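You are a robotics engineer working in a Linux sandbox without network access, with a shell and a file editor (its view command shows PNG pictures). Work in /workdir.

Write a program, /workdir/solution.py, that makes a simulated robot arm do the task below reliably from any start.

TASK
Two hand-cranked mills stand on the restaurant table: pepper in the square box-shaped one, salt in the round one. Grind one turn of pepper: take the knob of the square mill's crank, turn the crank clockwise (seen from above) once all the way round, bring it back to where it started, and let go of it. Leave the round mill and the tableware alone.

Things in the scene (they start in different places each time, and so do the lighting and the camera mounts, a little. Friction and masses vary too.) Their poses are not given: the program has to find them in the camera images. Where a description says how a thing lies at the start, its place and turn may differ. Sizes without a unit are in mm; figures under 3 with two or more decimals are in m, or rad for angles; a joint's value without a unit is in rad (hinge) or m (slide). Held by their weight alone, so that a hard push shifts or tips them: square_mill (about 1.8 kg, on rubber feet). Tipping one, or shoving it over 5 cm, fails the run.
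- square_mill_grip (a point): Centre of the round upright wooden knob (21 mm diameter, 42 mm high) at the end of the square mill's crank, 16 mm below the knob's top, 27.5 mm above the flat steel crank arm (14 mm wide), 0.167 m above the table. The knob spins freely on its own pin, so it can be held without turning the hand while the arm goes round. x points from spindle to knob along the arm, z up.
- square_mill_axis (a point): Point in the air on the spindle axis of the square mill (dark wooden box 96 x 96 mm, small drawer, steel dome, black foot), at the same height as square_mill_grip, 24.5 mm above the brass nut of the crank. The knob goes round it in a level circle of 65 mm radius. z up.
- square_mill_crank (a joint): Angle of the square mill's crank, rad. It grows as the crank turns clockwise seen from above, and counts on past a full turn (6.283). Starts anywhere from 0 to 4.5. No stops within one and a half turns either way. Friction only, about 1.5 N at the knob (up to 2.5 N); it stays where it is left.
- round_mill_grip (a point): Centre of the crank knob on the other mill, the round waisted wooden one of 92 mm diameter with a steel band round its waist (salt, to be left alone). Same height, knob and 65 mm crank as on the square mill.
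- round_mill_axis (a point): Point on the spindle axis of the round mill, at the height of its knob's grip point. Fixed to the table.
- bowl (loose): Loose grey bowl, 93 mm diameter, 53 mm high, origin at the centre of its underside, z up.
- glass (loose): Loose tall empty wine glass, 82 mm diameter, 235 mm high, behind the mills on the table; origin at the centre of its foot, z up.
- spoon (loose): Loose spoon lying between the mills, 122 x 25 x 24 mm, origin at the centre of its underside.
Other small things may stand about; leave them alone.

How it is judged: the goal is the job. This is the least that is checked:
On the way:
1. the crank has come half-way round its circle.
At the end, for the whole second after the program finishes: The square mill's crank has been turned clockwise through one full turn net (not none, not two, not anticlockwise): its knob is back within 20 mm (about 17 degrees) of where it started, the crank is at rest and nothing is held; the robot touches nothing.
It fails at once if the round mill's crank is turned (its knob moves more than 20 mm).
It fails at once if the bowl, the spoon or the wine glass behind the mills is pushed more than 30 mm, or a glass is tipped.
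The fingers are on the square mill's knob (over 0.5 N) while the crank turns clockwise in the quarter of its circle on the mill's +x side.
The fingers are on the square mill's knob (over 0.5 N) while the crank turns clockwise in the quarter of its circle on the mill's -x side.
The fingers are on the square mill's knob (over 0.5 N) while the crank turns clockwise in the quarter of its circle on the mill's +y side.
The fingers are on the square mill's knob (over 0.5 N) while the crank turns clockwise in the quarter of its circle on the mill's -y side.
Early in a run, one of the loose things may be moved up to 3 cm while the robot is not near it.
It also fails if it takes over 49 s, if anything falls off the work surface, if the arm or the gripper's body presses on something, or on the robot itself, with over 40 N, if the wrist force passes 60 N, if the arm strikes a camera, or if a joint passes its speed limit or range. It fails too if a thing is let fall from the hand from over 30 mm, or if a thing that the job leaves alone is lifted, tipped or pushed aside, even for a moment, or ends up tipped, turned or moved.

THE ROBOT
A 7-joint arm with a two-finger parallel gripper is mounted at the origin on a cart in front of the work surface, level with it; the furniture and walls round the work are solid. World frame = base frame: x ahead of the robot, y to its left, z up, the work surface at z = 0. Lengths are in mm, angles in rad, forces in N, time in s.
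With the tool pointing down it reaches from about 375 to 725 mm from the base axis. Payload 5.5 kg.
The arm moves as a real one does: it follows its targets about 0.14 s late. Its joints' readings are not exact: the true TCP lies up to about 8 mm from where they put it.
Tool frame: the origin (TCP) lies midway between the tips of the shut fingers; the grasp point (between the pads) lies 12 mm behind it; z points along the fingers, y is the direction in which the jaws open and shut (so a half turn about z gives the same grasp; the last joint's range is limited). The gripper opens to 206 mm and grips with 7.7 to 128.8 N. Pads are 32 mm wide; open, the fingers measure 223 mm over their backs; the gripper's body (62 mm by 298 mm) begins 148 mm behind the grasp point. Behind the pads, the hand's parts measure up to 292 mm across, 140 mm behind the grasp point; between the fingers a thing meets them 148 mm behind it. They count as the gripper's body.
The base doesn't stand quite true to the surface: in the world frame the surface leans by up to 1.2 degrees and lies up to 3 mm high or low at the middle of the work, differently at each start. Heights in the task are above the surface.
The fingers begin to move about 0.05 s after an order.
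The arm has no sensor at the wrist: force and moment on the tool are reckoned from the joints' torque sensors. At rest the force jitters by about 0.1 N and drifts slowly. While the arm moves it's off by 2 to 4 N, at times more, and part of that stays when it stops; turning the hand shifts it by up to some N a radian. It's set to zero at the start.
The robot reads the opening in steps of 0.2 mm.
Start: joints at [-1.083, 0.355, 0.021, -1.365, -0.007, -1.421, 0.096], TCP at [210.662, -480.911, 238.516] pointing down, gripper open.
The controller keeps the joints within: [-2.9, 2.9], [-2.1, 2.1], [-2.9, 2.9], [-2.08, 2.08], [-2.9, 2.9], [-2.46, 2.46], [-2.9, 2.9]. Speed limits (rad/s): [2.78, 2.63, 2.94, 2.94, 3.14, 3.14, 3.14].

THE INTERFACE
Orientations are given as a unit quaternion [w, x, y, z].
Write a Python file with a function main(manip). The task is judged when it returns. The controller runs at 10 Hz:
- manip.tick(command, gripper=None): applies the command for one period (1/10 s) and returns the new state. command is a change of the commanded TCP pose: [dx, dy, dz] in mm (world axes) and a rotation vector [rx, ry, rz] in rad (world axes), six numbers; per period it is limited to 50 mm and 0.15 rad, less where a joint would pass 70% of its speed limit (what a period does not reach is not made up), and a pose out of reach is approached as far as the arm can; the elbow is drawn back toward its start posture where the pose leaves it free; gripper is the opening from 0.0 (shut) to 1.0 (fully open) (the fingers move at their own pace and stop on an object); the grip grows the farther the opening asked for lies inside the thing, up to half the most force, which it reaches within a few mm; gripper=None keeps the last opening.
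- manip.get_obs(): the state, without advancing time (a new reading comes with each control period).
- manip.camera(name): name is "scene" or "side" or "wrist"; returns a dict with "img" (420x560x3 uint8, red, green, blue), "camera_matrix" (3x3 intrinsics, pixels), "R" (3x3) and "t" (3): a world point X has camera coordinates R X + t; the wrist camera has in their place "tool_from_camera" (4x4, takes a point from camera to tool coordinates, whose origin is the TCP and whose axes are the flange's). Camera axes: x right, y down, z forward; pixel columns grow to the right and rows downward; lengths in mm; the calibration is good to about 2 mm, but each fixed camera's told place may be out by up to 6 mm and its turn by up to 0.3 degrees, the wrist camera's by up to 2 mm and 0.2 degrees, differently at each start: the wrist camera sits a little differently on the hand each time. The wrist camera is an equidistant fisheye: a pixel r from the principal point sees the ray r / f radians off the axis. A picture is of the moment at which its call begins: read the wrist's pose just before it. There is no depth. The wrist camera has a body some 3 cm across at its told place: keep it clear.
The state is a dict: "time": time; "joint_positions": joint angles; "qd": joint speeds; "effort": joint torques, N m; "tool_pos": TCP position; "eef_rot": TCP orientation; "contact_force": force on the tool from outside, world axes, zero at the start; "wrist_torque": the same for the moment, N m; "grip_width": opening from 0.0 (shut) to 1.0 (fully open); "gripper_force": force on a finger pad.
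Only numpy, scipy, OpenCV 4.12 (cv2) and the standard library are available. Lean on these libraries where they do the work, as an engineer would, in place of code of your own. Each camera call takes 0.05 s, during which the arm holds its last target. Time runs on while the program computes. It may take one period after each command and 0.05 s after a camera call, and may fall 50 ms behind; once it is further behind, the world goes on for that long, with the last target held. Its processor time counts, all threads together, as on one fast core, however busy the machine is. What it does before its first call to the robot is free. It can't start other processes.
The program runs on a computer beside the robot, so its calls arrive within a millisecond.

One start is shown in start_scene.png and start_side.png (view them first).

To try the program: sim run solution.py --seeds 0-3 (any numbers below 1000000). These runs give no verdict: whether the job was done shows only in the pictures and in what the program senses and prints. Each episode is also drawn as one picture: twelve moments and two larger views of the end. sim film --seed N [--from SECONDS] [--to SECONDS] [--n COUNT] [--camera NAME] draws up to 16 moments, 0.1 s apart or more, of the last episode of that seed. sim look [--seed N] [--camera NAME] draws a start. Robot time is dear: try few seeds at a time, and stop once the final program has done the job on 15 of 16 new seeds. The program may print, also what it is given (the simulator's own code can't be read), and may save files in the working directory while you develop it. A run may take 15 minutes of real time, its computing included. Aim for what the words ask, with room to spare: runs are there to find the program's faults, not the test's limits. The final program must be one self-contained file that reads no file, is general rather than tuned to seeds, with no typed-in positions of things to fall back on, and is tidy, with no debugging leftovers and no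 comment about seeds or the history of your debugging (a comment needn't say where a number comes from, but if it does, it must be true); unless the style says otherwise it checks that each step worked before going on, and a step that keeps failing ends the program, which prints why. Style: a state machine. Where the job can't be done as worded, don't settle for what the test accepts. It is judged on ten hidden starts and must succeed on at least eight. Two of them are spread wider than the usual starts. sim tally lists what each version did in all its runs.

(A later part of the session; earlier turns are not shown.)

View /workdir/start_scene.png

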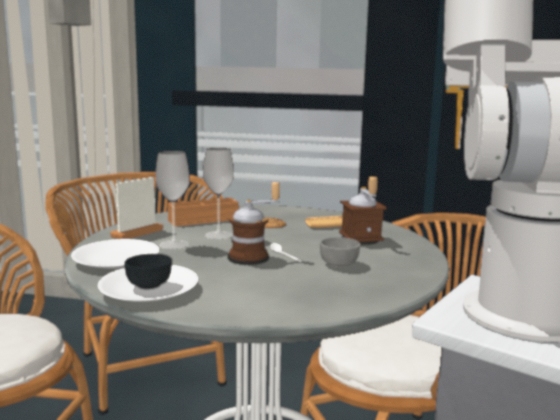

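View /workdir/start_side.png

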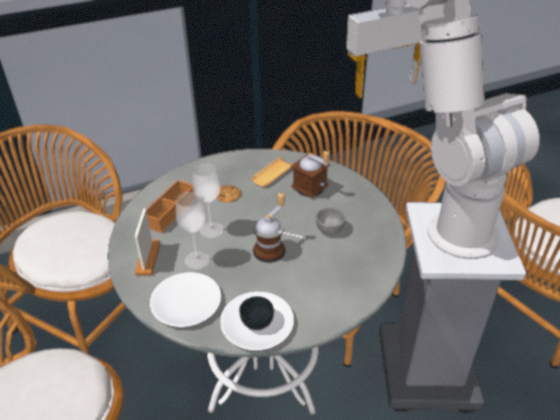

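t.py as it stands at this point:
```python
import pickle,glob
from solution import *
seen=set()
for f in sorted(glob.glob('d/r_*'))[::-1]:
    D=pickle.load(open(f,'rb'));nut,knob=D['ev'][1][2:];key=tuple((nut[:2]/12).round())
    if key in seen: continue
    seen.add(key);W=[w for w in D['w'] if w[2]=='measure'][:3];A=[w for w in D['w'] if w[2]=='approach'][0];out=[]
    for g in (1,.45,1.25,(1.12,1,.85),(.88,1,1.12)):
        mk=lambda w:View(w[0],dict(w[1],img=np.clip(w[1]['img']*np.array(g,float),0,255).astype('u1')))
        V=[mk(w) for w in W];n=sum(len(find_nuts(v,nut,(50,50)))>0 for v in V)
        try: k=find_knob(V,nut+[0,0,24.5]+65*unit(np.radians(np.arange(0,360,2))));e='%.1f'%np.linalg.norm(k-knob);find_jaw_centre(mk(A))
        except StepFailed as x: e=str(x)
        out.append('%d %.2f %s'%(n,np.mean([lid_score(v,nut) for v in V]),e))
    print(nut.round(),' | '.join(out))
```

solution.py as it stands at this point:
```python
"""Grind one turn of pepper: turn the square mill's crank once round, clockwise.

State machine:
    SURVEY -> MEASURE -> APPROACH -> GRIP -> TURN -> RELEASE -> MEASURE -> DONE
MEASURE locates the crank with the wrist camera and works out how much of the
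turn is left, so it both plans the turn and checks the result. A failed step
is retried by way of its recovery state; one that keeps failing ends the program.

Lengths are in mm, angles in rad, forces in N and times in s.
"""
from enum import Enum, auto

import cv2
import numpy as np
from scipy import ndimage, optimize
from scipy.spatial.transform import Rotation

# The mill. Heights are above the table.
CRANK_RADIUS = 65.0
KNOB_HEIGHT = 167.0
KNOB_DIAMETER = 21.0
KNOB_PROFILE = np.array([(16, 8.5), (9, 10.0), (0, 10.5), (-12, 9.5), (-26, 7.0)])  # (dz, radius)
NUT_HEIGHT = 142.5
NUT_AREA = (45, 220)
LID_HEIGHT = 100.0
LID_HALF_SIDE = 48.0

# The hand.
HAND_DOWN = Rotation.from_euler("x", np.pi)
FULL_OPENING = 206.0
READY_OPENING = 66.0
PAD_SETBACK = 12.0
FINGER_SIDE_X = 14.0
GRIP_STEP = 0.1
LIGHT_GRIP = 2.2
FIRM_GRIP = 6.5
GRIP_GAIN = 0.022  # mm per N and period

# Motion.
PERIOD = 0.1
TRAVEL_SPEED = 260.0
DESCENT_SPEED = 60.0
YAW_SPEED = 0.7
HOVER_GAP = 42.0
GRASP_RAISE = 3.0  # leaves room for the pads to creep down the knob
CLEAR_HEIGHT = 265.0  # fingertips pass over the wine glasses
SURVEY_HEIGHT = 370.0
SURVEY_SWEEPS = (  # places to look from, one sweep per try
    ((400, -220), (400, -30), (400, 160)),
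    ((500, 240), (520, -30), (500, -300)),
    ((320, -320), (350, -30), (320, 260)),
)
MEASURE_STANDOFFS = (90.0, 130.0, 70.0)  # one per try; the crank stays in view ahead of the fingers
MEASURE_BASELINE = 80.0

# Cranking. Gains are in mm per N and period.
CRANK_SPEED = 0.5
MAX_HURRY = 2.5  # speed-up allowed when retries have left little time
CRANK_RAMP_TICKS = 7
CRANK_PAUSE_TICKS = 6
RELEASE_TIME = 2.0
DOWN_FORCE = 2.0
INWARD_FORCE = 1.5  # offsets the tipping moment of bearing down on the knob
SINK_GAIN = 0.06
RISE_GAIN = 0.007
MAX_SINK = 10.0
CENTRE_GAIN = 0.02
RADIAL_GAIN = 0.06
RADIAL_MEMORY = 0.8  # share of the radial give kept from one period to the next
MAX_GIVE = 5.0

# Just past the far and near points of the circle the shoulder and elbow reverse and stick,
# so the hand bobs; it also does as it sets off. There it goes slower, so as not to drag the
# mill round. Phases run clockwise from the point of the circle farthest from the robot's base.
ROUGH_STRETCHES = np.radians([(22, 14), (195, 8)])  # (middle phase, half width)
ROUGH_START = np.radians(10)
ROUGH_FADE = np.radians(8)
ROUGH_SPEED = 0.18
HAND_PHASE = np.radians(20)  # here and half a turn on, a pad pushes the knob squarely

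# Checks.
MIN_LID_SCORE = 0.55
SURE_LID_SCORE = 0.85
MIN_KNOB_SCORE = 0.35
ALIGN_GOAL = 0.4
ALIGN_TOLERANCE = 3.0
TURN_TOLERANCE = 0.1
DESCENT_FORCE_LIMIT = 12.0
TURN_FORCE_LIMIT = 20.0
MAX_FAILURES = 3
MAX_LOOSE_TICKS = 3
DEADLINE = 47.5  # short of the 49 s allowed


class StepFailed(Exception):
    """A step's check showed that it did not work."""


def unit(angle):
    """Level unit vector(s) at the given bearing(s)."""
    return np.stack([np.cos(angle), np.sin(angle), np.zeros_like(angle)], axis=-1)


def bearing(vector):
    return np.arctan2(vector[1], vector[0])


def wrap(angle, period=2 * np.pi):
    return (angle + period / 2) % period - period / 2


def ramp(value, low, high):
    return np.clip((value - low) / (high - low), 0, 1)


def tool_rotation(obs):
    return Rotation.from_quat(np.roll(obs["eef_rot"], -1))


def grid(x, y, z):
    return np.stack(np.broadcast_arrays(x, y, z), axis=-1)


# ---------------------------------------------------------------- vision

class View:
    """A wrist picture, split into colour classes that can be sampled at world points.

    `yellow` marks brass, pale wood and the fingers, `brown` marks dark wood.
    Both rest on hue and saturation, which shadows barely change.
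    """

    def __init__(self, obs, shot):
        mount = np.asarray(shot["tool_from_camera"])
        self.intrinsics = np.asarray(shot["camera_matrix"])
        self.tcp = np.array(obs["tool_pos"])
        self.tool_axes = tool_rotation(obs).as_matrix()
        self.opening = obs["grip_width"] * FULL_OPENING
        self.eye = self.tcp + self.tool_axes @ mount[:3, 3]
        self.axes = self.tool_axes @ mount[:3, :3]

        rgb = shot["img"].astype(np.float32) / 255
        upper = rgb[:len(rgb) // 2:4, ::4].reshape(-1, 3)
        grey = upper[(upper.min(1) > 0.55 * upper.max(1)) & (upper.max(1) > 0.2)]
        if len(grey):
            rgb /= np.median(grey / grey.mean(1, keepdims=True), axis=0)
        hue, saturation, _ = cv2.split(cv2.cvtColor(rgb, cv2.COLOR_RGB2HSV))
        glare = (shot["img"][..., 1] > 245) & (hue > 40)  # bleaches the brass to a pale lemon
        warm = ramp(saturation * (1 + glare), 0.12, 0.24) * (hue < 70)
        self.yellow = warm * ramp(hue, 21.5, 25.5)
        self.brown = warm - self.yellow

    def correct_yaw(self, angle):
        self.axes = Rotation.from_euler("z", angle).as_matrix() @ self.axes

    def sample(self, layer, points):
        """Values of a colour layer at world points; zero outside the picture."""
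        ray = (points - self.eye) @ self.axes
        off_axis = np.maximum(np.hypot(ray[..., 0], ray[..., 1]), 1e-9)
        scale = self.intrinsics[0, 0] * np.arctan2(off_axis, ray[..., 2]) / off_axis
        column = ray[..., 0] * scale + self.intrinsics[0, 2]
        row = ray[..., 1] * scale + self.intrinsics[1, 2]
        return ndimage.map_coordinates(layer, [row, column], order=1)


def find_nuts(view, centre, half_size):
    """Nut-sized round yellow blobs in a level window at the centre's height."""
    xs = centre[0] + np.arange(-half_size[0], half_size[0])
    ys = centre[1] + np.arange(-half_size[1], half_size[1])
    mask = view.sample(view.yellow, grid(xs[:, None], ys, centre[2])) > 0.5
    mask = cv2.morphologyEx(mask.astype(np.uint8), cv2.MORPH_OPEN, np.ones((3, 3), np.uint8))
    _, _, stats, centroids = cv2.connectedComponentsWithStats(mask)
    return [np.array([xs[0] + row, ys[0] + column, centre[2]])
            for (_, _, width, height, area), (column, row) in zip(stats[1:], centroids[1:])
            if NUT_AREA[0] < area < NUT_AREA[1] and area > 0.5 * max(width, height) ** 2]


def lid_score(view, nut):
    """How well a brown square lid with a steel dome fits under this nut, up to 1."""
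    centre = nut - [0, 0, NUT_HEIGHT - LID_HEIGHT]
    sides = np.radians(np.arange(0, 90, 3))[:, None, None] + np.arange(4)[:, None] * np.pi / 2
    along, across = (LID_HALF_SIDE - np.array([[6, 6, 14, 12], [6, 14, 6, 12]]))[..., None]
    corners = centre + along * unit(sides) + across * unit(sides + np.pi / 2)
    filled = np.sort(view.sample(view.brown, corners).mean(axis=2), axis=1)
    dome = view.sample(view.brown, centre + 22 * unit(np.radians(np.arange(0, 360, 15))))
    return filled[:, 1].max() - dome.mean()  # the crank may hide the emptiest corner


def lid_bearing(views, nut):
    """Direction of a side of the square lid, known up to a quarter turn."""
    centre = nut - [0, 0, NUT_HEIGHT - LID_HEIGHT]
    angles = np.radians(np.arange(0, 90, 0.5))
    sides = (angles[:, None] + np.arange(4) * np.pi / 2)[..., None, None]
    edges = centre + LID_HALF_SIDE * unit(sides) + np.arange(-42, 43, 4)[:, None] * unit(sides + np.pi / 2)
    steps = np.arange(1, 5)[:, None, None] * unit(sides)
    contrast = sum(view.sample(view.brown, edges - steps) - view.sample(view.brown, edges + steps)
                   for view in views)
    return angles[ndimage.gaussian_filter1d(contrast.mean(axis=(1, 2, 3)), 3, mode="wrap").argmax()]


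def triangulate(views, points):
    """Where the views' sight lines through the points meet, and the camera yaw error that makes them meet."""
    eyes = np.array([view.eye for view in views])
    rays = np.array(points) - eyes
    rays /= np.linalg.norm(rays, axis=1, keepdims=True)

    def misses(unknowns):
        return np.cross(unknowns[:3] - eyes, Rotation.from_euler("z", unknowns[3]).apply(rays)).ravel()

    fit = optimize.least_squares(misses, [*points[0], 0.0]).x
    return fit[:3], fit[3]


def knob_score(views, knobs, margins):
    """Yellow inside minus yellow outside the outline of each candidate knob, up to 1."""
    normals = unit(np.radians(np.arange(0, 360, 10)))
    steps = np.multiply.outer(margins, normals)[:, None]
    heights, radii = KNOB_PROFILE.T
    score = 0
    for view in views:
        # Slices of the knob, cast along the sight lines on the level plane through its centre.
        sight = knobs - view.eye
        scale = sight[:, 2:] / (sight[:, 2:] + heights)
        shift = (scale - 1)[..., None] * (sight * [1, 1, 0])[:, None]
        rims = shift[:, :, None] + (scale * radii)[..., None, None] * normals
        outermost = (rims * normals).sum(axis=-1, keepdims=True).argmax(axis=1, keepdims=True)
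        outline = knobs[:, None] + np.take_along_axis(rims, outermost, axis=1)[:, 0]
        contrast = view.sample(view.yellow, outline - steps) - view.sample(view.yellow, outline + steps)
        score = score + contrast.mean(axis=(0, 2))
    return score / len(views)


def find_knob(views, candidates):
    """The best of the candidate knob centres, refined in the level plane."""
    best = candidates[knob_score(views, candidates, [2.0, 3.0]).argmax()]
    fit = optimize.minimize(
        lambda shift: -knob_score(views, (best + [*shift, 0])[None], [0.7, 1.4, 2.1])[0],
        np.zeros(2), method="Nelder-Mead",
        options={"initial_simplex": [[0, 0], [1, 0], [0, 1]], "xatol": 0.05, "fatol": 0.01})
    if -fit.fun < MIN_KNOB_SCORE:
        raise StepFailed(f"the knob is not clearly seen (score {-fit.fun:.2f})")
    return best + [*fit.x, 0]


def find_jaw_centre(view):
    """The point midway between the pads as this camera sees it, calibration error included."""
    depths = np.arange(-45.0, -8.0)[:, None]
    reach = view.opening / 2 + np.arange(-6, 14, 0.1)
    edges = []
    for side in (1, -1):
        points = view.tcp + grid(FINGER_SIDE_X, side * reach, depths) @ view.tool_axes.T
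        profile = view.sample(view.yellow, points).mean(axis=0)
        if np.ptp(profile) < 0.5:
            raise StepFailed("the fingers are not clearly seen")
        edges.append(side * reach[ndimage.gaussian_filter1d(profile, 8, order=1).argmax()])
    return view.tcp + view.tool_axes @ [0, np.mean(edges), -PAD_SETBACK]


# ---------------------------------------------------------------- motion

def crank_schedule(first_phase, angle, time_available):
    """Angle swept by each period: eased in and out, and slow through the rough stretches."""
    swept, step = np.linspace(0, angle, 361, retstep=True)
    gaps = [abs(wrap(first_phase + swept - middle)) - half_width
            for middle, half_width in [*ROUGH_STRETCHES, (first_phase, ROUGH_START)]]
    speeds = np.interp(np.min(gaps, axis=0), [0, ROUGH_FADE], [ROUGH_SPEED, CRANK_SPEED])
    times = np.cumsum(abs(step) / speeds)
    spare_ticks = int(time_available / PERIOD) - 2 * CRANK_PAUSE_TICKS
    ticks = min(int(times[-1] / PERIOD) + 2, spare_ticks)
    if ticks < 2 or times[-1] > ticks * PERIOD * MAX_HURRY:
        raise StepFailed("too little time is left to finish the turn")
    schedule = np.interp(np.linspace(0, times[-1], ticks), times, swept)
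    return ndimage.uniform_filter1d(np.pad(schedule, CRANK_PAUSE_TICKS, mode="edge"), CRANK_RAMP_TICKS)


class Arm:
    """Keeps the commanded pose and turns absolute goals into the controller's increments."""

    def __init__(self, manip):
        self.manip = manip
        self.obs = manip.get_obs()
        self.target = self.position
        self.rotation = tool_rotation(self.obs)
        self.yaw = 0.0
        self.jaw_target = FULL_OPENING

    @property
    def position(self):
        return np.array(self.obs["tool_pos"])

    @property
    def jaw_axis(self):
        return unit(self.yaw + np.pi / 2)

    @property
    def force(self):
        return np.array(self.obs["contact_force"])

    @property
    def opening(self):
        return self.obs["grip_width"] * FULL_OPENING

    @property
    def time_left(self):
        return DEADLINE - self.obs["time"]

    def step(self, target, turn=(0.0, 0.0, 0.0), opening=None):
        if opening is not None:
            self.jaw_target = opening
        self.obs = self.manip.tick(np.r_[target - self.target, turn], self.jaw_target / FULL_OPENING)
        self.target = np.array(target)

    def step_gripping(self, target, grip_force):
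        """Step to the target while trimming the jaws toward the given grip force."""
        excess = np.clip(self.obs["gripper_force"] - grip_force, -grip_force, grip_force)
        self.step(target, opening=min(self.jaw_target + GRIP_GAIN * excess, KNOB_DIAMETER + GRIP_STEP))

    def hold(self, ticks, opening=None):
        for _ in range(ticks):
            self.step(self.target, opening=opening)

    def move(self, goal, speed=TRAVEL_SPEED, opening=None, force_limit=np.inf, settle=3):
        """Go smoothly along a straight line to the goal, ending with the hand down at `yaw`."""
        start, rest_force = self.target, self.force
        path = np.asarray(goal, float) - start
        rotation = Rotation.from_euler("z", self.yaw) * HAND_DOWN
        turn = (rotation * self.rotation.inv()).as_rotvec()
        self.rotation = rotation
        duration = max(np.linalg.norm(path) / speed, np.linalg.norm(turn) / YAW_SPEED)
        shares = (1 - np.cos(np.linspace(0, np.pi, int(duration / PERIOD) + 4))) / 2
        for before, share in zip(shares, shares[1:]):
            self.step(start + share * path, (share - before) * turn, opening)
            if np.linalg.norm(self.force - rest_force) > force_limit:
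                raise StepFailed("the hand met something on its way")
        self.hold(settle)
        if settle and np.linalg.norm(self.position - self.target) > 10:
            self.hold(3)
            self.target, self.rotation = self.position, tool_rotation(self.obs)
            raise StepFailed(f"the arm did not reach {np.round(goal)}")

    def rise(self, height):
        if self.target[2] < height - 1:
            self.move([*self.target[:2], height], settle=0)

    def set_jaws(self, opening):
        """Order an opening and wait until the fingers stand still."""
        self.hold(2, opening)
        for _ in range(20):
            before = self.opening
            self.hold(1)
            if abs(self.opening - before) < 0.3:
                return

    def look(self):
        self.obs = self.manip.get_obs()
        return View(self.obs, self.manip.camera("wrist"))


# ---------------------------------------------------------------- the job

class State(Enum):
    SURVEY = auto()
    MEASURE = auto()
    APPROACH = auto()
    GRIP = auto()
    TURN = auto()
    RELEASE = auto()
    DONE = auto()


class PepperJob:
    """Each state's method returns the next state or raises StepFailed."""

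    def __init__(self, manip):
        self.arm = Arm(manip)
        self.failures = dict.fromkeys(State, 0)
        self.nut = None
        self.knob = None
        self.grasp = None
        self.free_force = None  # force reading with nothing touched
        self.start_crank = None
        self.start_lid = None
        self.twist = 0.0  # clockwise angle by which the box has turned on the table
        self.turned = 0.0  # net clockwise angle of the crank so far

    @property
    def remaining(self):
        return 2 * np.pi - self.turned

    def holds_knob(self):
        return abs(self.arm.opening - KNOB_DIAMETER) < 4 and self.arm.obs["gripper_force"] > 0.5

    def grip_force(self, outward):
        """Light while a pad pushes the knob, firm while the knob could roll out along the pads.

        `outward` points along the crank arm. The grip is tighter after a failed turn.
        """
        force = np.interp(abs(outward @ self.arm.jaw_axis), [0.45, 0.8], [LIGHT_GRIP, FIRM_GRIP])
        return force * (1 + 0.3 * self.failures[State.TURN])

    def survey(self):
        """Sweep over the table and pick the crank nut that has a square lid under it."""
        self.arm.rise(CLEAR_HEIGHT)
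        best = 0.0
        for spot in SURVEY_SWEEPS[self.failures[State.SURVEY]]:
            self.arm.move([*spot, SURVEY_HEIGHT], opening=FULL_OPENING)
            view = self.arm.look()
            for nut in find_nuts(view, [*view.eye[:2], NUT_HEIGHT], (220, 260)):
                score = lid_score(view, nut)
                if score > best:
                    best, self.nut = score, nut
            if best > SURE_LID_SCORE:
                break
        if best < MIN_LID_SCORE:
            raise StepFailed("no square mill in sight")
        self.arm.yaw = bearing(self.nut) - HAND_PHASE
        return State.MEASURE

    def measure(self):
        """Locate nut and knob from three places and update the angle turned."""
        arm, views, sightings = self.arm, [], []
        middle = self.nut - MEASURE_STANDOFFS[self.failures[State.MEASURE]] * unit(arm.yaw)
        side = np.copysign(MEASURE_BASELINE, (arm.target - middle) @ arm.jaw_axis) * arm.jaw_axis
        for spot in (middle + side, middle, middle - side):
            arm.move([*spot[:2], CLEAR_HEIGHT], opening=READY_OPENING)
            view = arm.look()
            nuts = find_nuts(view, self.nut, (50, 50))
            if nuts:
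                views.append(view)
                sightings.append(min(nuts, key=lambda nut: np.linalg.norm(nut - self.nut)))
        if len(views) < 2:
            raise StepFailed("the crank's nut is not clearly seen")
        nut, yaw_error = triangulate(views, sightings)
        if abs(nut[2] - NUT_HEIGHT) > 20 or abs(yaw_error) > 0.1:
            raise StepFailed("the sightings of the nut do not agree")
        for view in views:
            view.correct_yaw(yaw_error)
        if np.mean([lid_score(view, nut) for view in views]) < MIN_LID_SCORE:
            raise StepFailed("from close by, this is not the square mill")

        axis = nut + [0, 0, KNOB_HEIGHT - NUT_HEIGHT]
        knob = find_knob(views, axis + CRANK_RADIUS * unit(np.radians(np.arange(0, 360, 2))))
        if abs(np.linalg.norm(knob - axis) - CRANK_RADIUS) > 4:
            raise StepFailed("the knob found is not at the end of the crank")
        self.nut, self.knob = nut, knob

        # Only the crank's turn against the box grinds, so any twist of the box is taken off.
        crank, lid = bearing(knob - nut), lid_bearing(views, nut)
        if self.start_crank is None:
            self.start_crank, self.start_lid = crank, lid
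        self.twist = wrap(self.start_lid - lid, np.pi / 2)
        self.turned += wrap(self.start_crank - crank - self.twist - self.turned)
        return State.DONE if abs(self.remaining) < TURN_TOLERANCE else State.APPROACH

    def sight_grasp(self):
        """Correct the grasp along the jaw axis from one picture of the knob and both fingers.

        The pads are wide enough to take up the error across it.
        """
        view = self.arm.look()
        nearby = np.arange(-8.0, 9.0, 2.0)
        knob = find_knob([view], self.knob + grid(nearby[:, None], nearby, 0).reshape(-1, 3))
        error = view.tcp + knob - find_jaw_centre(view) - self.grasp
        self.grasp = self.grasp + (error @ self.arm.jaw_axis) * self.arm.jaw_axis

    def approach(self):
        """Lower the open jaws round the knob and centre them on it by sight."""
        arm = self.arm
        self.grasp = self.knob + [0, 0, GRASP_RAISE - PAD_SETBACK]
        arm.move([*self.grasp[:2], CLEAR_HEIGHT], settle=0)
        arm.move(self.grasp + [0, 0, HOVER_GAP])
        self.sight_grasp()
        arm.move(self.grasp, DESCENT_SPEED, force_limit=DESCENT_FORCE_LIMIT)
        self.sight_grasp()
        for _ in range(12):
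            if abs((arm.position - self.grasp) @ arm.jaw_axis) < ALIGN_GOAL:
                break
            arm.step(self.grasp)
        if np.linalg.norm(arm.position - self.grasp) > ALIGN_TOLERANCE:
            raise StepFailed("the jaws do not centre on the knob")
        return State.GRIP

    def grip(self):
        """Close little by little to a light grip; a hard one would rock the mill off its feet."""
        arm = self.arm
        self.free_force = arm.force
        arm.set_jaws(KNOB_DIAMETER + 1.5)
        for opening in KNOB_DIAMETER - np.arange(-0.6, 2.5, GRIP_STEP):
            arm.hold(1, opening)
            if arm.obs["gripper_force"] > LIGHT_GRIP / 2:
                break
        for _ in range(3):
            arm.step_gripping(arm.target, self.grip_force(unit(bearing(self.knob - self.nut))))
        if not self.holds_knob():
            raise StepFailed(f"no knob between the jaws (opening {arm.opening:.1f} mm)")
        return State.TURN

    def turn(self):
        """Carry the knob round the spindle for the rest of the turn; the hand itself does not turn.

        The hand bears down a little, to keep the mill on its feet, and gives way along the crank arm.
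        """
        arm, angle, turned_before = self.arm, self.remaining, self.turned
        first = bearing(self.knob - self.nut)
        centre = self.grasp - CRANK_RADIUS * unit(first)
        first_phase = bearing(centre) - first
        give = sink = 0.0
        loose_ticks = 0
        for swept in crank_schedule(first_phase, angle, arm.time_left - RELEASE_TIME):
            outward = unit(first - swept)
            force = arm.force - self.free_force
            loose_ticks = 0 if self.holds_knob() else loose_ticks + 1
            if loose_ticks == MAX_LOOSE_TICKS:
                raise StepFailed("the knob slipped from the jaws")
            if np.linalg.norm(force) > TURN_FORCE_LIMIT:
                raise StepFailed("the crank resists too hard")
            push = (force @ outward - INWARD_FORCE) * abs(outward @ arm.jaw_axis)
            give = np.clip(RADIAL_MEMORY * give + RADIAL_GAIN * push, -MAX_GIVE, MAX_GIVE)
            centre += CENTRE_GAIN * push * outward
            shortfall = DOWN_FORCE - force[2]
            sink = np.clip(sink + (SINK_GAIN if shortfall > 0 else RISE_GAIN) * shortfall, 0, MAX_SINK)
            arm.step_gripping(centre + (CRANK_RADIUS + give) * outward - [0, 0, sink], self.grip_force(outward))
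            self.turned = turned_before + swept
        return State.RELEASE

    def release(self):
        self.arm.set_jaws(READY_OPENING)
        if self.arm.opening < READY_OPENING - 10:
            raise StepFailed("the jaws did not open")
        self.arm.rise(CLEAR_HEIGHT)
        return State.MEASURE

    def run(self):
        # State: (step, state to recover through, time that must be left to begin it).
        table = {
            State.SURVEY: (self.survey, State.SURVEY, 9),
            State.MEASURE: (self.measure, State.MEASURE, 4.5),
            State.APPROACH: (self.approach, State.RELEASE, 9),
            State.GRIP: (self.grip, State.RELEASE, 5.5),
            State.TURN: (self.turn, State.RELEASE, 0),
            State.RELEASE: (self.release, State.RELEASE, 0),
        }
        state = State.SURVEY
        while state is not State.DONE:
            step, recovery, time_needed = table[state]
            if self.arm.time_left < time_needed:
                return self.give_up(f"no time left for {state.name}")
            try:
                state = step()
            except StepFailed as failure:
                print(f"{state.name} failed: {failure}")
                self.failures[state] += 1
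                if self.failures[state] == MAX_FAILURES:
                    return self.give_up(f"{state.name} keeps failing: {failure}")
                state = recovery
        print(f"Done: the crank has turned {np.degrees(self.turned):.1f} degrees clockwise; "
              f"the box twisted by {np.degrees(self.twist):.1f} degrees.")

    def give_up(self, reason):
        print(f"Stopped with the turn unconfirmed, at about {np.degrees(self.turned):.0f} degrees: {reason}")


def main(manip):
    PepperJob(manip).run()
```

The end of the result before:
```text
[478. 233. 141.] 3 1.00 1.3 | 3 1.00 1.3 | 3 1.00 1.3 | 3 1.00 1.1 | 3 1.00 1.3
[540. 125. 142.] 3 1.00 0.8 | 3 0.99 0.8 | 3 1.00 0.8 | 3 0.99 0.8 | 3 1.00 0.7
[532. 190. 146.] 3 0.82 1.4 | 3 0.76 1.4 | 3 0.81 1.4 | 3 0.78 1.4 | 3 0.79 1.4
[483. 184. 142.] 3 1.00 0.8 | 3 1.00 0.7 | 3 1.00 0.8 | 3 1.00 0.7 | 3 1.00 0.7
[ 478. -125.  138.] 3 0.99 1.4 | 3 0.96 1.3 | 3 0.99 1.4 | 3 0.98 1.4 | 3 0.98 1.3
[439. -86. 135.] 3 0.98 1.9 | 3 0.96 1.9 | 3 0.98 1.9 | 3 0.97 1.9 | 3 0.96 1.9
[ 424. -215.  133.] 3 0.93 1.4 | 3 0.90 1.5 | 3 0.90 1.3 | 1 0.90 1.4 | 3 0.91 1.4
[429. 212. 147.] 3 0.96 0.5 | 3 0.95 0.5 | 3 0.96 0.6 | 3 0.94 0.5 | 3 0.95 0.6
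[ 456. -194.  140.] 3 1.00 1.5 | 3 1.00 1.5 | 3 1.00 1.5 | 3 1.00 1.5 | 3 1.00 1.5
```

```bash
cd /workdir; cat > h.py <<'E'
import pickle,glob
src=open('solution.py').read().replace("        glare = ","        self.hue,self.sat=hue,saturation\n        glare = ");exec(src)
seen=set();np.set_printoptions(precision=1,suppress=True)
for f in sorted(glob.glob('d/r_*'))[::-1]:
    D=pickle.load(open(f,'rb'));nut,knob=D['ev'][1][2:];key=tuple((nut[:2]/12).round())
    if key in seen: continue
    seen.add(key);v=View(*[w for w in D['w'] if w[2]=='measure'][1][:2]);U=unit(np.radians(np.arange(0,360,3)));o=[]
    for P in(nut-[0,0,42.5]+42*U,knob+[0,0,12]+7.5*U,nut+2.5*U):
        h,s=v.sample(v.hue,P),v.sample(v.sat,P);m=s>.15;o+=[np.percentile(h[m],[15,50,85]),'%.2f'%np.median(s[m])]
    print(nut.round(),*o)
E
python3 h.py
```

```text
[478. 233. 141.] [17.9 18.6 19.4] 0.49 [29. 30. 31.] 0.28 [50.9 52.9 54.8] 0.32
[540. 125. 142.] [19.1 19.9 20.8] 0.49 [31.  31.4 31.7] 0.29 [38.5 38.6 38.7] 0.40
[532. 190. 146.] [21.4 22.  22.7] 0.50 [29.1 30.3 33.6] 0.29 [45.9 48.4 51.2] 0.37
[483. 184. 142.] [17.4 18.2 19. ] 0.41 [29.6 30.  30.6] 0.29 [41.4 42.6 43.7] 0.38
[ 478. -125.  138.] [19.  20.  20.6] 0.50 [29.3 30.5 31.1] 0.38 [48.5 49.  50.9] 0.34
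[439. -86. 135.] [18.6 20.  20.8] 0.45 [30.5 31.1 45.1] 0.27 [37.  37.4 37.9] 0.47
[ 424. -215.  133.] [20.2 21.3 22.2] 0.46 [32.5 33.1 33.8] 0.25 [57.7 58.1 58.1] 0.27
[429. 212. 147.] [20.4 21.1 22.2] 0.47 [27.  27.5 28. ] 0.29 [39.8 40.  40.2] 0.38
[ 456. -194.  140.] [17.2 18.1 19.1] 0.32 [29.8 31.3 32.4] 0.28 [35.5 36.1 36.6] 0.37
```

```bash
cd /workdir; python3 - <<'E'
s=open('solution.py').read()
def rep(a,b):
    global s
    assert s.count(a)==1,a
    s=s.replace(a,b)
rep('''        warm = ramp(saturation * (1 + glare), 0.12, 0.24) * (hue < 70)
        self.yellow = warm * ramp(hue, 21.5, 25.5)
        self.brown = warm - self.yellow
''','''        self.hue = hue
        self.warm = ramp(saturation * (1 + glare), 0.11, 0.22) * (hue < 70)
        self.brown = self.warm * (1 - ramp(hue, 25, 29))
        self.yellow = self.yellower_than(USUAL_LID_HUE)

    def yellower_than(self, hue):
        return self.warm * ramp(self.hue, hue + 2, hue + 5)
''')
rep("LID_HALF_SIDE = 48.0\n","LID_HALF_SIDE = 48.0\nUSUAL_LID_HUE = 21.0  # degrees\n")
rep('''def lid_bearing(''','''def lid_hue(views, nut):
    """Median hue of the wood round the dome."""
    ring = nut - [0, 0, NUT_HEIGHT - LID_HEIGHT] + (LID_HALF_SIDE - 6) * unit(np.radians(np.arange(360)))
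    return np.median(np.concatenate(
        [view.sample(view.hue, ring)[view.sample(view.warm, ring) > 0.9] for view in views]))


def lid_bearing(''')
rep('''        axis = nut + [0, 0, KNOB''','''        self.lid_hue = lid_hue(views, nut)
        for view in views:
            view.yellow = view.yellower_than(self.lid_hue)
        axis = nut + [0, 0, KNOB''')
rep('''        view = self.arm.look()
        nearby''','''        view = self.arm.look()
        view.yellow = view.yellower_than(self.lid_hue)
        nearby''')
rep("        self.grasp = None\n","        self.lid_hue = None\n        self.grasp = None\n")
rep("        self.start_crank = None\n","        self.start_knob = None\n        self.start_crank = None\n")
rep("self.start_crank, self.start_lid = crank, lid","self.start_knob, self.start_crank, self.start_lid = knob, crank, lid")
rep('''              f"the box twisted''','''              f"the knob is {np.linalg.norm((self.knob - self.start_knob)[:2]):.1f} mm from its start; "
              f"the box twisted''')
open('solution.py','w').write(s)
E
python3 t.py; sim run solution.py --seeds 100-105
```

```text
[478. 233. 141.] 3 1.00 1.3 | 3 1.00 1.3 | 3 1.00 1.3 | 3 1.00 1.1 | 3 1.00 1.3
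[540. 125. 142.] 3 1.00 0.8 | 3 1.00 0.8 | 3 1.00 0.8 | 3 1.00 0.8 | 3 1.00 0.8
[532. 190. 146.] 3 1.00 1.4 | 3 1.00 1.4 | 3 1.00 1.4 | 3 1.00 1.4 | 3 1.00 1.4
[483. 184. 142.] 3 1.00 0.7 | 3 1.00 0.8 | 3 1.00 0.7 | 3 1.00 0.7 | 3 1.00 0.7
[ 478. -125.  138.] 3 1.00 1.4 | 3 1.00 1.4 | 3 1.00 1.4 | 3 1.00 1.4 | 3 1.00 1.4
[439. -86. 135.] 3 1.00 1.9 | 3 1.00 1.9 | 3 1.00 1.9 | 3 1.00 1.9 | 3 1.00 1.9
[ 424. -215.  133.] 3 1.00 1.4 | 3 1.00 1.5 | 3 1.00 1.3 | 1 1.00 1.3 | 3 1.00 1.4
[429. 212. 147.] 3 1.00 0.5 | 3 1.00 0.5 | 3 1.00 0.5 | 3 1.00 0.5 | 3 1.00 0.6
[ 456. -194.  140.] 3 1.00 1.5 | 3 1.00 1.5 | 3 1.00 1.5 | 3 1.00 1.4 | 3 1.00 1.5
seed 100: ran (37.5 s)
  peaks (forces smoothed over 0.04 s; joint_speed as a share of its limit): {'wrist_N': 13.13, 'joint_speed': 0.29}
  printed:
    Done: the crank has turned 358.4 degrees clockwise; the knob is 1.1 mm from its start; the box twisted by 0.5 degrees.
seed 101: ran (34.95 s)
  peaks (forces smoothed over 0.04 s; joint_speed as a share of its limit): {'wrist_N': 11.19, 'joint_speed': 0.39}
  printed:
    Done: the crank has turned 360.5 degrees clockwise; the knob is 1.6 mm from its start; the box twisted by 0.5 degrees.
seed 102: ran (37.4 s)
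  peaks (forces smoothed over 0.04 s; joint_speed as a share of its limit): {'wrist_N': 13.1, 'joint_speed': 0.29}
  printed:
    Done: the crank has turned 360.0 degrees clockwise; the knob is 0.1 mm from its start; the box twisted by 0.0 degrees.
seed 103: ran (36.95 s)
  peaks (forces smoothed over 0.04 s; joint_speed as a share of its limit): {'wrist_N': 13.61, 'joint_speed': 0.29}
  printed:
    Done: the crank has turned 358.3 degrees clockwise; the knob is 0.9 mm from its start; the box twisted by 1.5 degrees.
seed 104: ran (37.6 s)
  peaks (forces smoothed over 0.04 s; joint_speed as a share of its limit): {'wrist_N': 9.07, 'joint_speed': 0.29}
  printed:
    Done: the crank has turned 359.9 degrees clockwise; the knob is 0.2 mm from its start; the box twisted by 0.0 degrees.
seed 105: ran (37.5 s)
  peaks (forces smoothed over 0.04 s; joint_speed as a share of its limit): {'wrist_N': 13.04, 'joint_speed': 0.29}
  printed:
    Done: the crank has turned 357.7 degrees clockwise; the knob is 0.3 mm from its start; the box twisted by 2.0 degrees.
seed 100 drawn, picture: /workdir/pics/film_34_100.png
seed 101 drawn, picture: /workdir/pics/film_34_101.png
seed 102 drawn, picture: /workdir/pics/film_34_102.png
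seed 103 drawn, picture: /workdir/pics/film_34_103.png
seed 104 drawn, picture: /workdir/pics/film_34_104.png
seed 105 drawn, picture: /workdir/pics/film_34_105.png
6 run
```

View /workdir/pics/film_34_101.png

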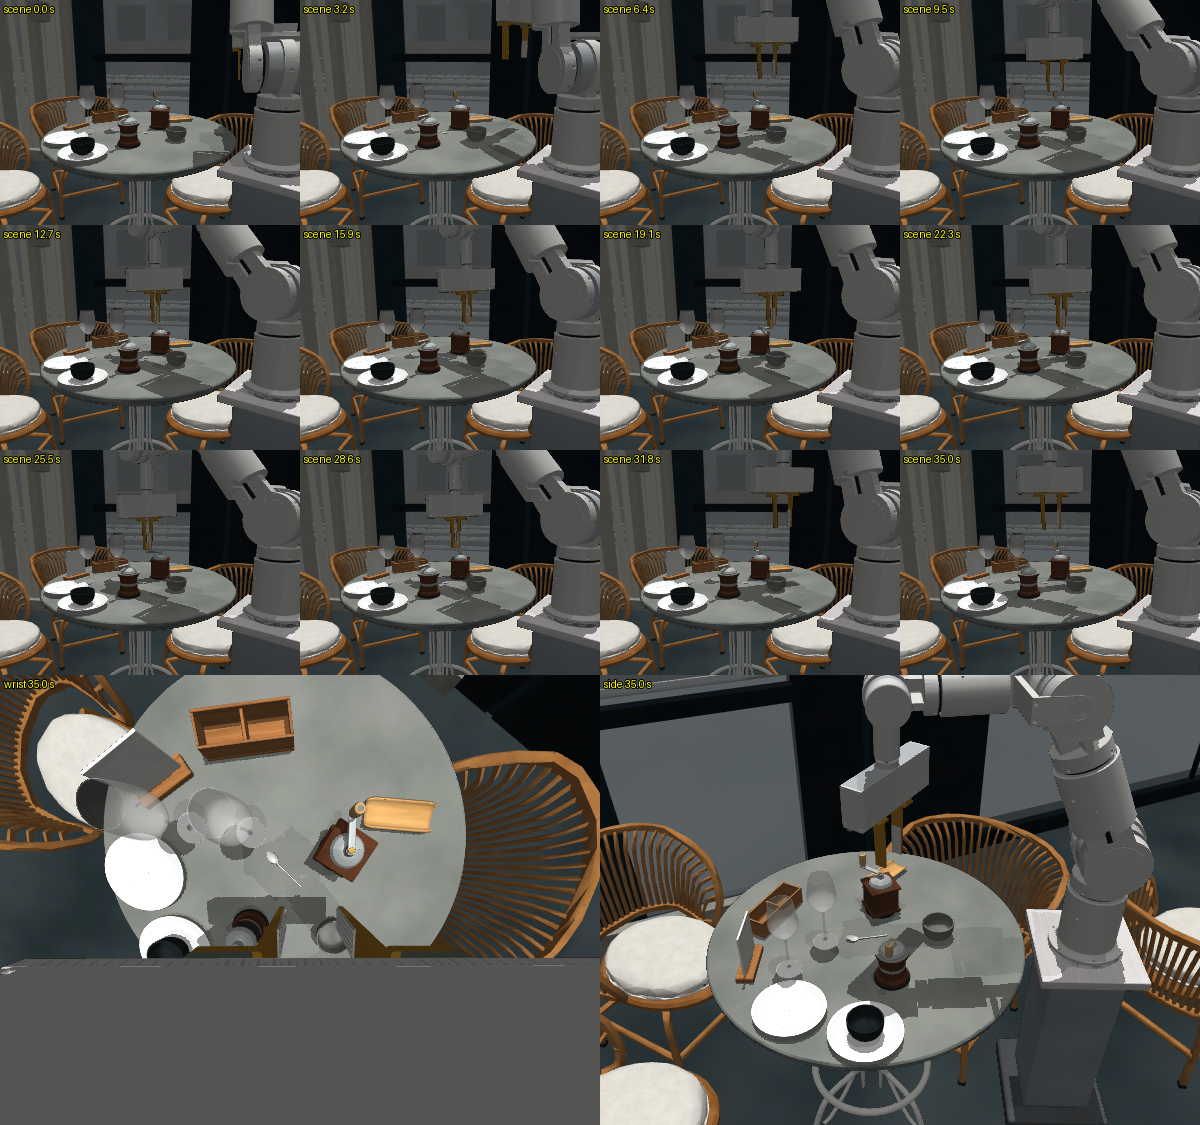

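```bash
cd /workdir; sim run solution.py --seeds 106-110 | grep -v drawn; sim run solution.py --seeds 111-115 | grep -v drawn; sim tally
python3 - <<'E'
import cv2,glob,numpy as np
T=[]
for s in range(100,116):
    im=cv2.imread(glob.glob(f'pics/film_*_{s}.png')[0]);a=im[65:185,35:245];b=im[450+65:450+185,935:1145]
    t=cv2.resize(np.vstack([a,b]),None,fx=2,fy=2,interpolation=cv2.INTER_CUBIC);cv2.putText(t,str(s),(4,18),0,.6,(0,255,255),2);T.append(t)
cv2.imwrite('d/a.png',np.vstack([np.hstack(T[i:i+4]) for i in range(0,16,4)]))
E
```

View /workdir/d/a.png

```text
seed 106: ran (35.55 s)
  peaks (forces smoothed over 0.04 s; joint_speed as a share of its limit): {'wrist_N': 8.39, 'joint_speed': 0.36}
  printed:
    Done: the crank has turned 358.3 degrees clockwise; the knob is 0.7 mm from its start; the box twisted by 2.0 degrees.
seed 107: ran (36.6 s)
  peaks (forces smoothed over 0.04 s; joint_speed as a share of its limit): {'wrist_N': 7.28, 'joint_speed': 0.29}
  printed:
    Done: the crank has turned 360.4 degrees clockwise; the knob is 2.0 mm from its start; the box twisted by 1.5 degrees.
seed 108: ran (35.7 s)
  peaks (forces smoothed over 0.04 s; joint_speed as a share of its limit): {'wrist_N': 14.25, 'joint_speed': 0.29}
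  printed:
    Done: the crank has turned 358.4 degrees clockwise; the knob is 1.3 mm from its start; the box twisted by 2.0 degrees.
seed 109: ran (35.65 s)
  peaks (forces smoothed over 0.04 s; joint_speed as a share of its limit): {'wrist_N': 11.54, 'joint_speed': 0.4}
  printed:
    Done: the crank has turned 358.2 degrees clockwise; the knob is 1.1 mm from its start; the box twisted by 1.5 degrees.
seed 110: ran (46.8 s)
  peaks (forces smoothed over 0.04 s; joint_speed as a share of its limit): {'wrist_N': 16.07, 'joint_speed': 0.36}
  printed:
    Done: the crank has turned 358.4 degrees clockwise; the knob is 10.6 mm from its start; the box twisted by 7.0 degrees.
5 run
seed 111: ran (45.1 s)
  peaks (forces smoothed over 0.04 s; joint_speed as a share of its limit): {'wrist_N': 13.71, 'joint_speed': 0.29}
  printed:
    Stopped with the turn unconfirmed, at about 360 degrees: no time left for MEASURE
seed 112: ran (36.8 s)
  peaks (forces smoothed over 0.04 s; joint_speed as a share of its limit): {'wrist_N': 10.43, 'joint_speed': 0.29}
  printed:
    Done: the crank has turned 360.1 degrees clockwise; the knob is 0.8 mm from its start; the box twisted by 0.0 degrees.
seed 113: ran (37.1 s)
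  peaks (forces smoothed over 0.04 s; joint_speed as a share of its limit): {'wrist_N': 6.93, 'joint_speed': 0.29}
  printed:
    Done: the crank has turned 359.9 degrees clockwise; the knob is 0.1 mm from its start; the box twisted by 0.0 degrees.
seed 114: ran (36.45 s)
  peaks (forces smoothed over 0.04 s; joint_speed as a share of its limit): {'wrist_N': 8.17, 'joint_speed': 0.35}
  printed:
    Done: the crank has turned 356.0 degrees clockwise; the knob is 1.6 mm from its start; the box twisted by 4.0 degrees.
seed 115: ran (47.2 s)
  peaks (forces smoothed over 0.04 s; joint_speed as a share of its limit): {'wrist_N': 11.04, 'joint_speed': 0.29}
  printed:
    Done: the crank has turned 356.1 degrees clockwise; the knob is 6.2 mm from its start; the box twisted by 9.0 degrees.
5 run
version 1, probe0.py: 1 runs, on seeds 0; peak wrist force 0 N, highest fall 0 mm, largest shift of a thing to be left alone 0 mm
version 2, probe1.py: 4 runs, on seeds 0-3; peak wrist force 2 N, highest fall 0 mm, largest shift of a thing to be left alone 0 mm
version 3, dev.py: 3 runs, on seeds 0-2; peak wrist force 24 N, highest fall 0 mm, largest shift of a thing to be left alone 44 mm
version 4, dev.py: 3 runs, on seeds 0-2; peak wrist force 14 N, highest fall 0 mm, largest shift of a thing to be left alone 8 mm
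version 5, air.py: 2 runs, on seeds 0-1; peak wrist force 2 N, highest fall 0 mm, largest shift of a thing to be left alone 0 mm
version 6, dev.py: 3 runs, on seeds 0-2; peak wrist force 8 N, highest fall 0 mm, largest shift of a thing to be left alone 3 mm
version 7, dev.py: 5 runs, on seeds 3-7; peak wrist force 8 N, highest fall 0 mm, largest shift of a thing to be left alone 5 mm
version 8, dev.py: 3 runs, on seeds 3,6-7; peak wrist force 15 N, highest fall 0 mm, largest shift of a thing to be left alone 4 mm
version 9, dev.py: 4 runs, on seeds 2,4,6,8; peak wrist force 14 N, highest fall 0 mm, largest shift of a thing to be left alone 1 mm
version 10, solution.py as it stands: 16 runs, on seeds 100-115; peak wrist force 16 N, highest fall 0 mm, largest shift of a thing to be left alone 5 mm
```

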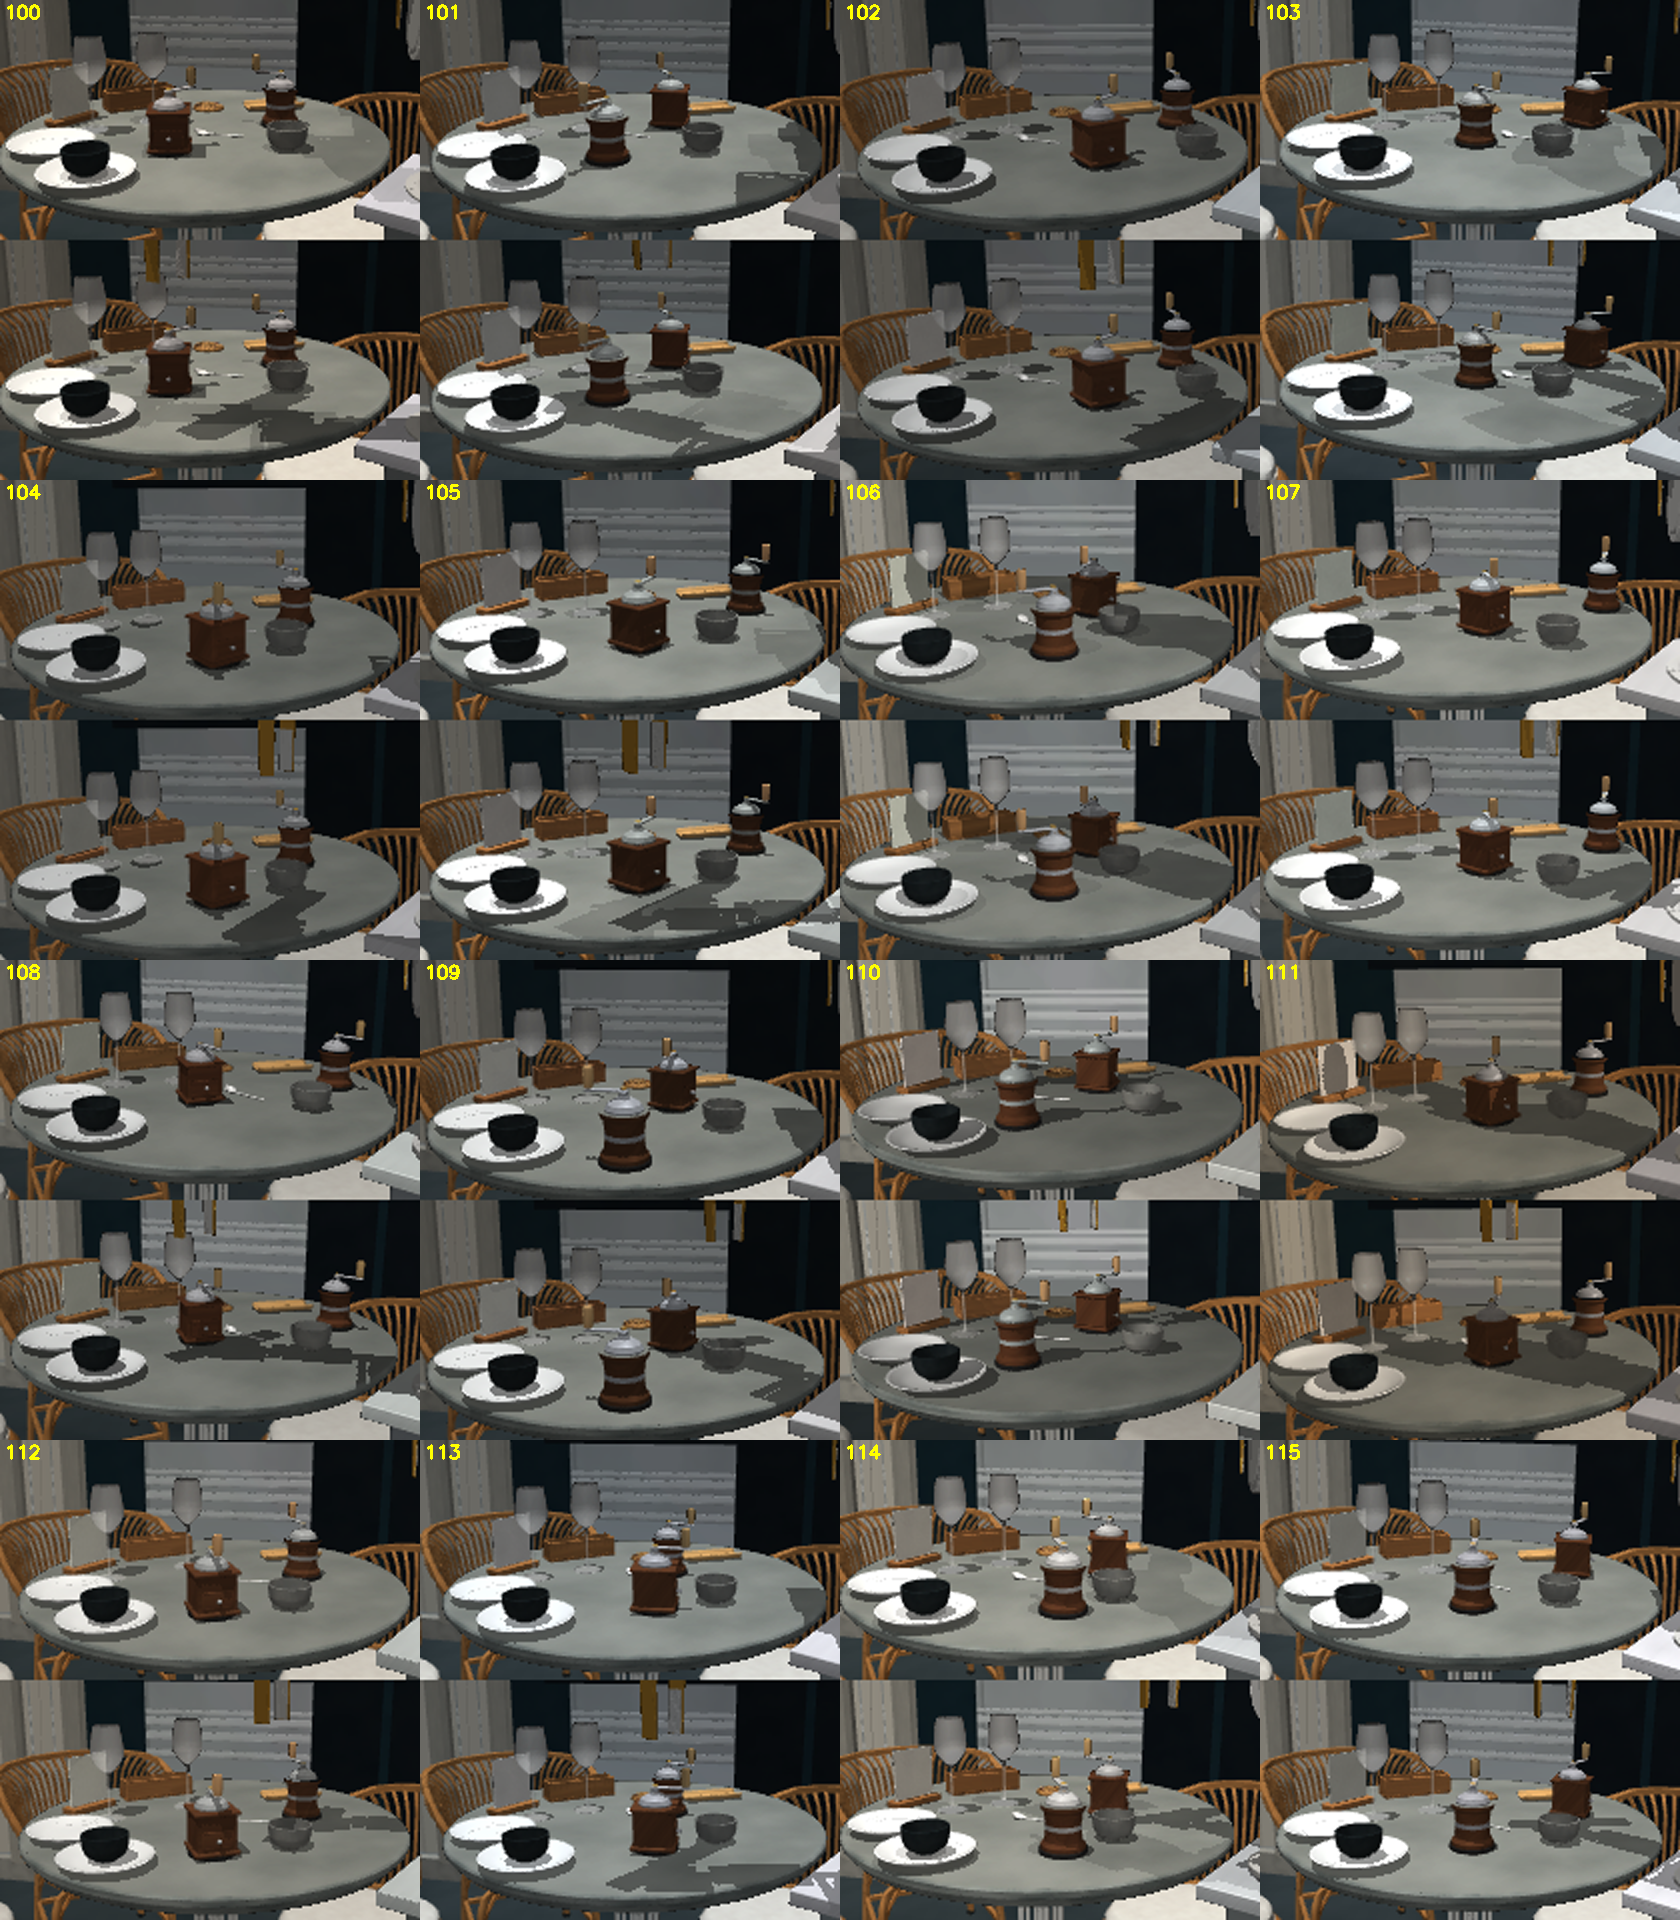

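```bash
cd /workdir; p=$(sim film --seed 111 --from 7.3 --to 44.8 --n 16 --camera wrist | grep -o '/workdir.*png'); python3 - "$p" <<'E'
import cv2,sys,numpy as np
im=cv2.imread(sys.argv[1]);T=[]
for i in range(16):
    t=im[i//4*225:i//4*225+225,i%4*300:i%4*300+300];c=cv2.convertScaleAbs(cv2.resize(t[55:150,90:215],None,fx=3,fy=3,interpolation=2),alpha=1.7);c[:16,:80]=t[:16,:80];T.append(c)
cv2.imwrite('d/a.png',np.vstack([np.hstack(T[i:i+4]) for i in range(0,16,4)]))
E
rm -f air.py v3.py dev.py probe0.py probe1.py; grep -nE "open\(|pickle|seed" solution.py; tail -45 solution.py
```

View /workdir/d/a.png

```text
            sink = np.clip(sink + (SINK_GAIN if shortfall > 0 else RISE_GAIN) * shortfall, 0, MAX_SINK)
            arm.step_gripping(centre + (CRANK_RADIUS + give) * outward - [0, 0, sink], self.grip_force(outward))
            self.turned = turned_before + swept
        return State.RELEASE

    def release(self):
        self.arm.set_jaws(READY_OPENING)
        if self.arm.opening < READY_OPENING - 10:
            raise StepFailed("the jaws did not open")
        self.arm.rise(CLEAR_HEIGHT)
        return State.MEASURE

    def run(self):
        # State: (step, state to recover through, time that must be left to begin it).
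        table = {
            State.SURVEY: (self.survey, State.SURVEY, 9),
            State.MEASURE: (self.measure, State.MEASURE, 4.5),
            State.APPROACH: (self.approach, State.RELEASE, 9),
            State.GRIP: (self.grip, State.RELEASE, 5.5),
            State.TURN: (self.turn, State.RELEASE, 0),
            State.RELEASE: (self.release, State.RELEASE, 0),
        }
        state = State.SURVEY
        while state is not State.DONE:
            step, recovery, time_needed = table[state]
            if self.arm.time_left < time_needed:
                return self.give_up(f"no time left for {state.name}")
            try:
                state = step()
            except StepFailed as failure:
                print(f"{state.name} failed: {failure}")
                self.failures[state] += 1
                if self.failures[state] == MAX_FAILURES:
                    return self.give_up(f"{state.name} keeps failing: {failure}")
                state = recovery
        print(f"Done: the crank has turned {np.degrees(self.turned):.1f} degrees clockwise; "
              f"the knob is {np.linalg.norm((self.knob - self.start_knob)[:2]):.1f} mm from its start; "
              f"the box twisted by {np.degrees(self.twist):.1f} degrees.")

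    def give_up(self, reason):
        print(f"Stopped with the turn unconfirmed, at about {np.degrees(self.turned):.0f} degrees: {reason}")


def main(manip):
    PepperJob(manip).run()
```

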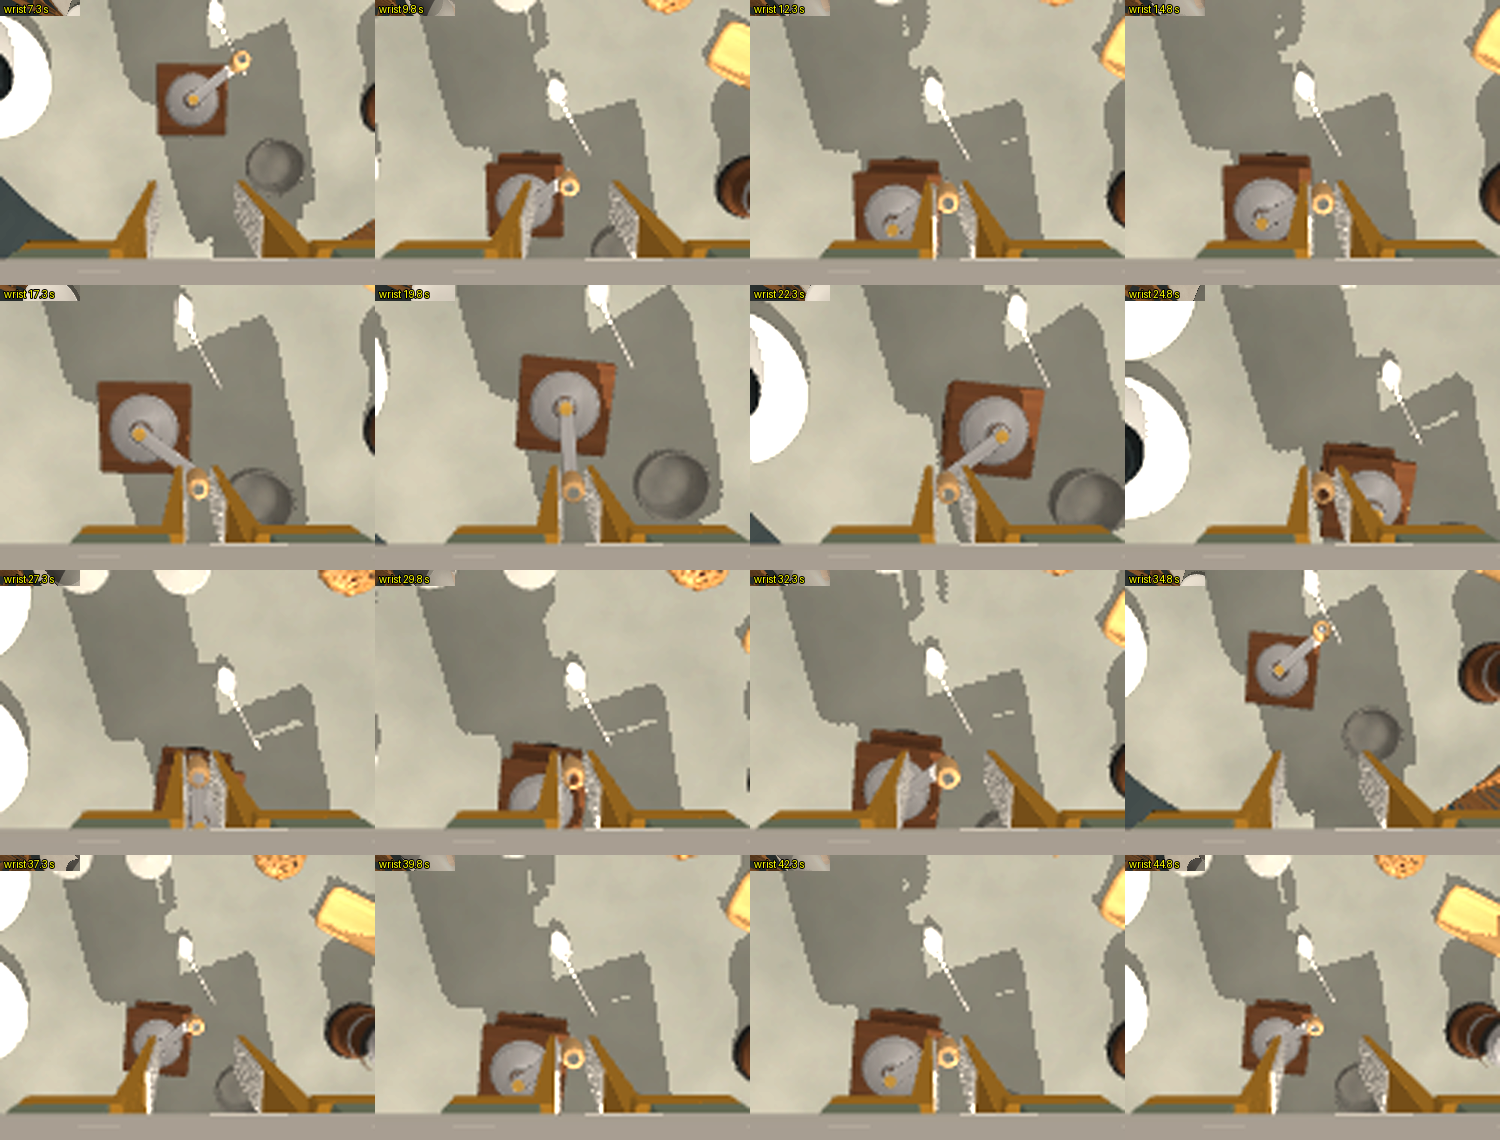

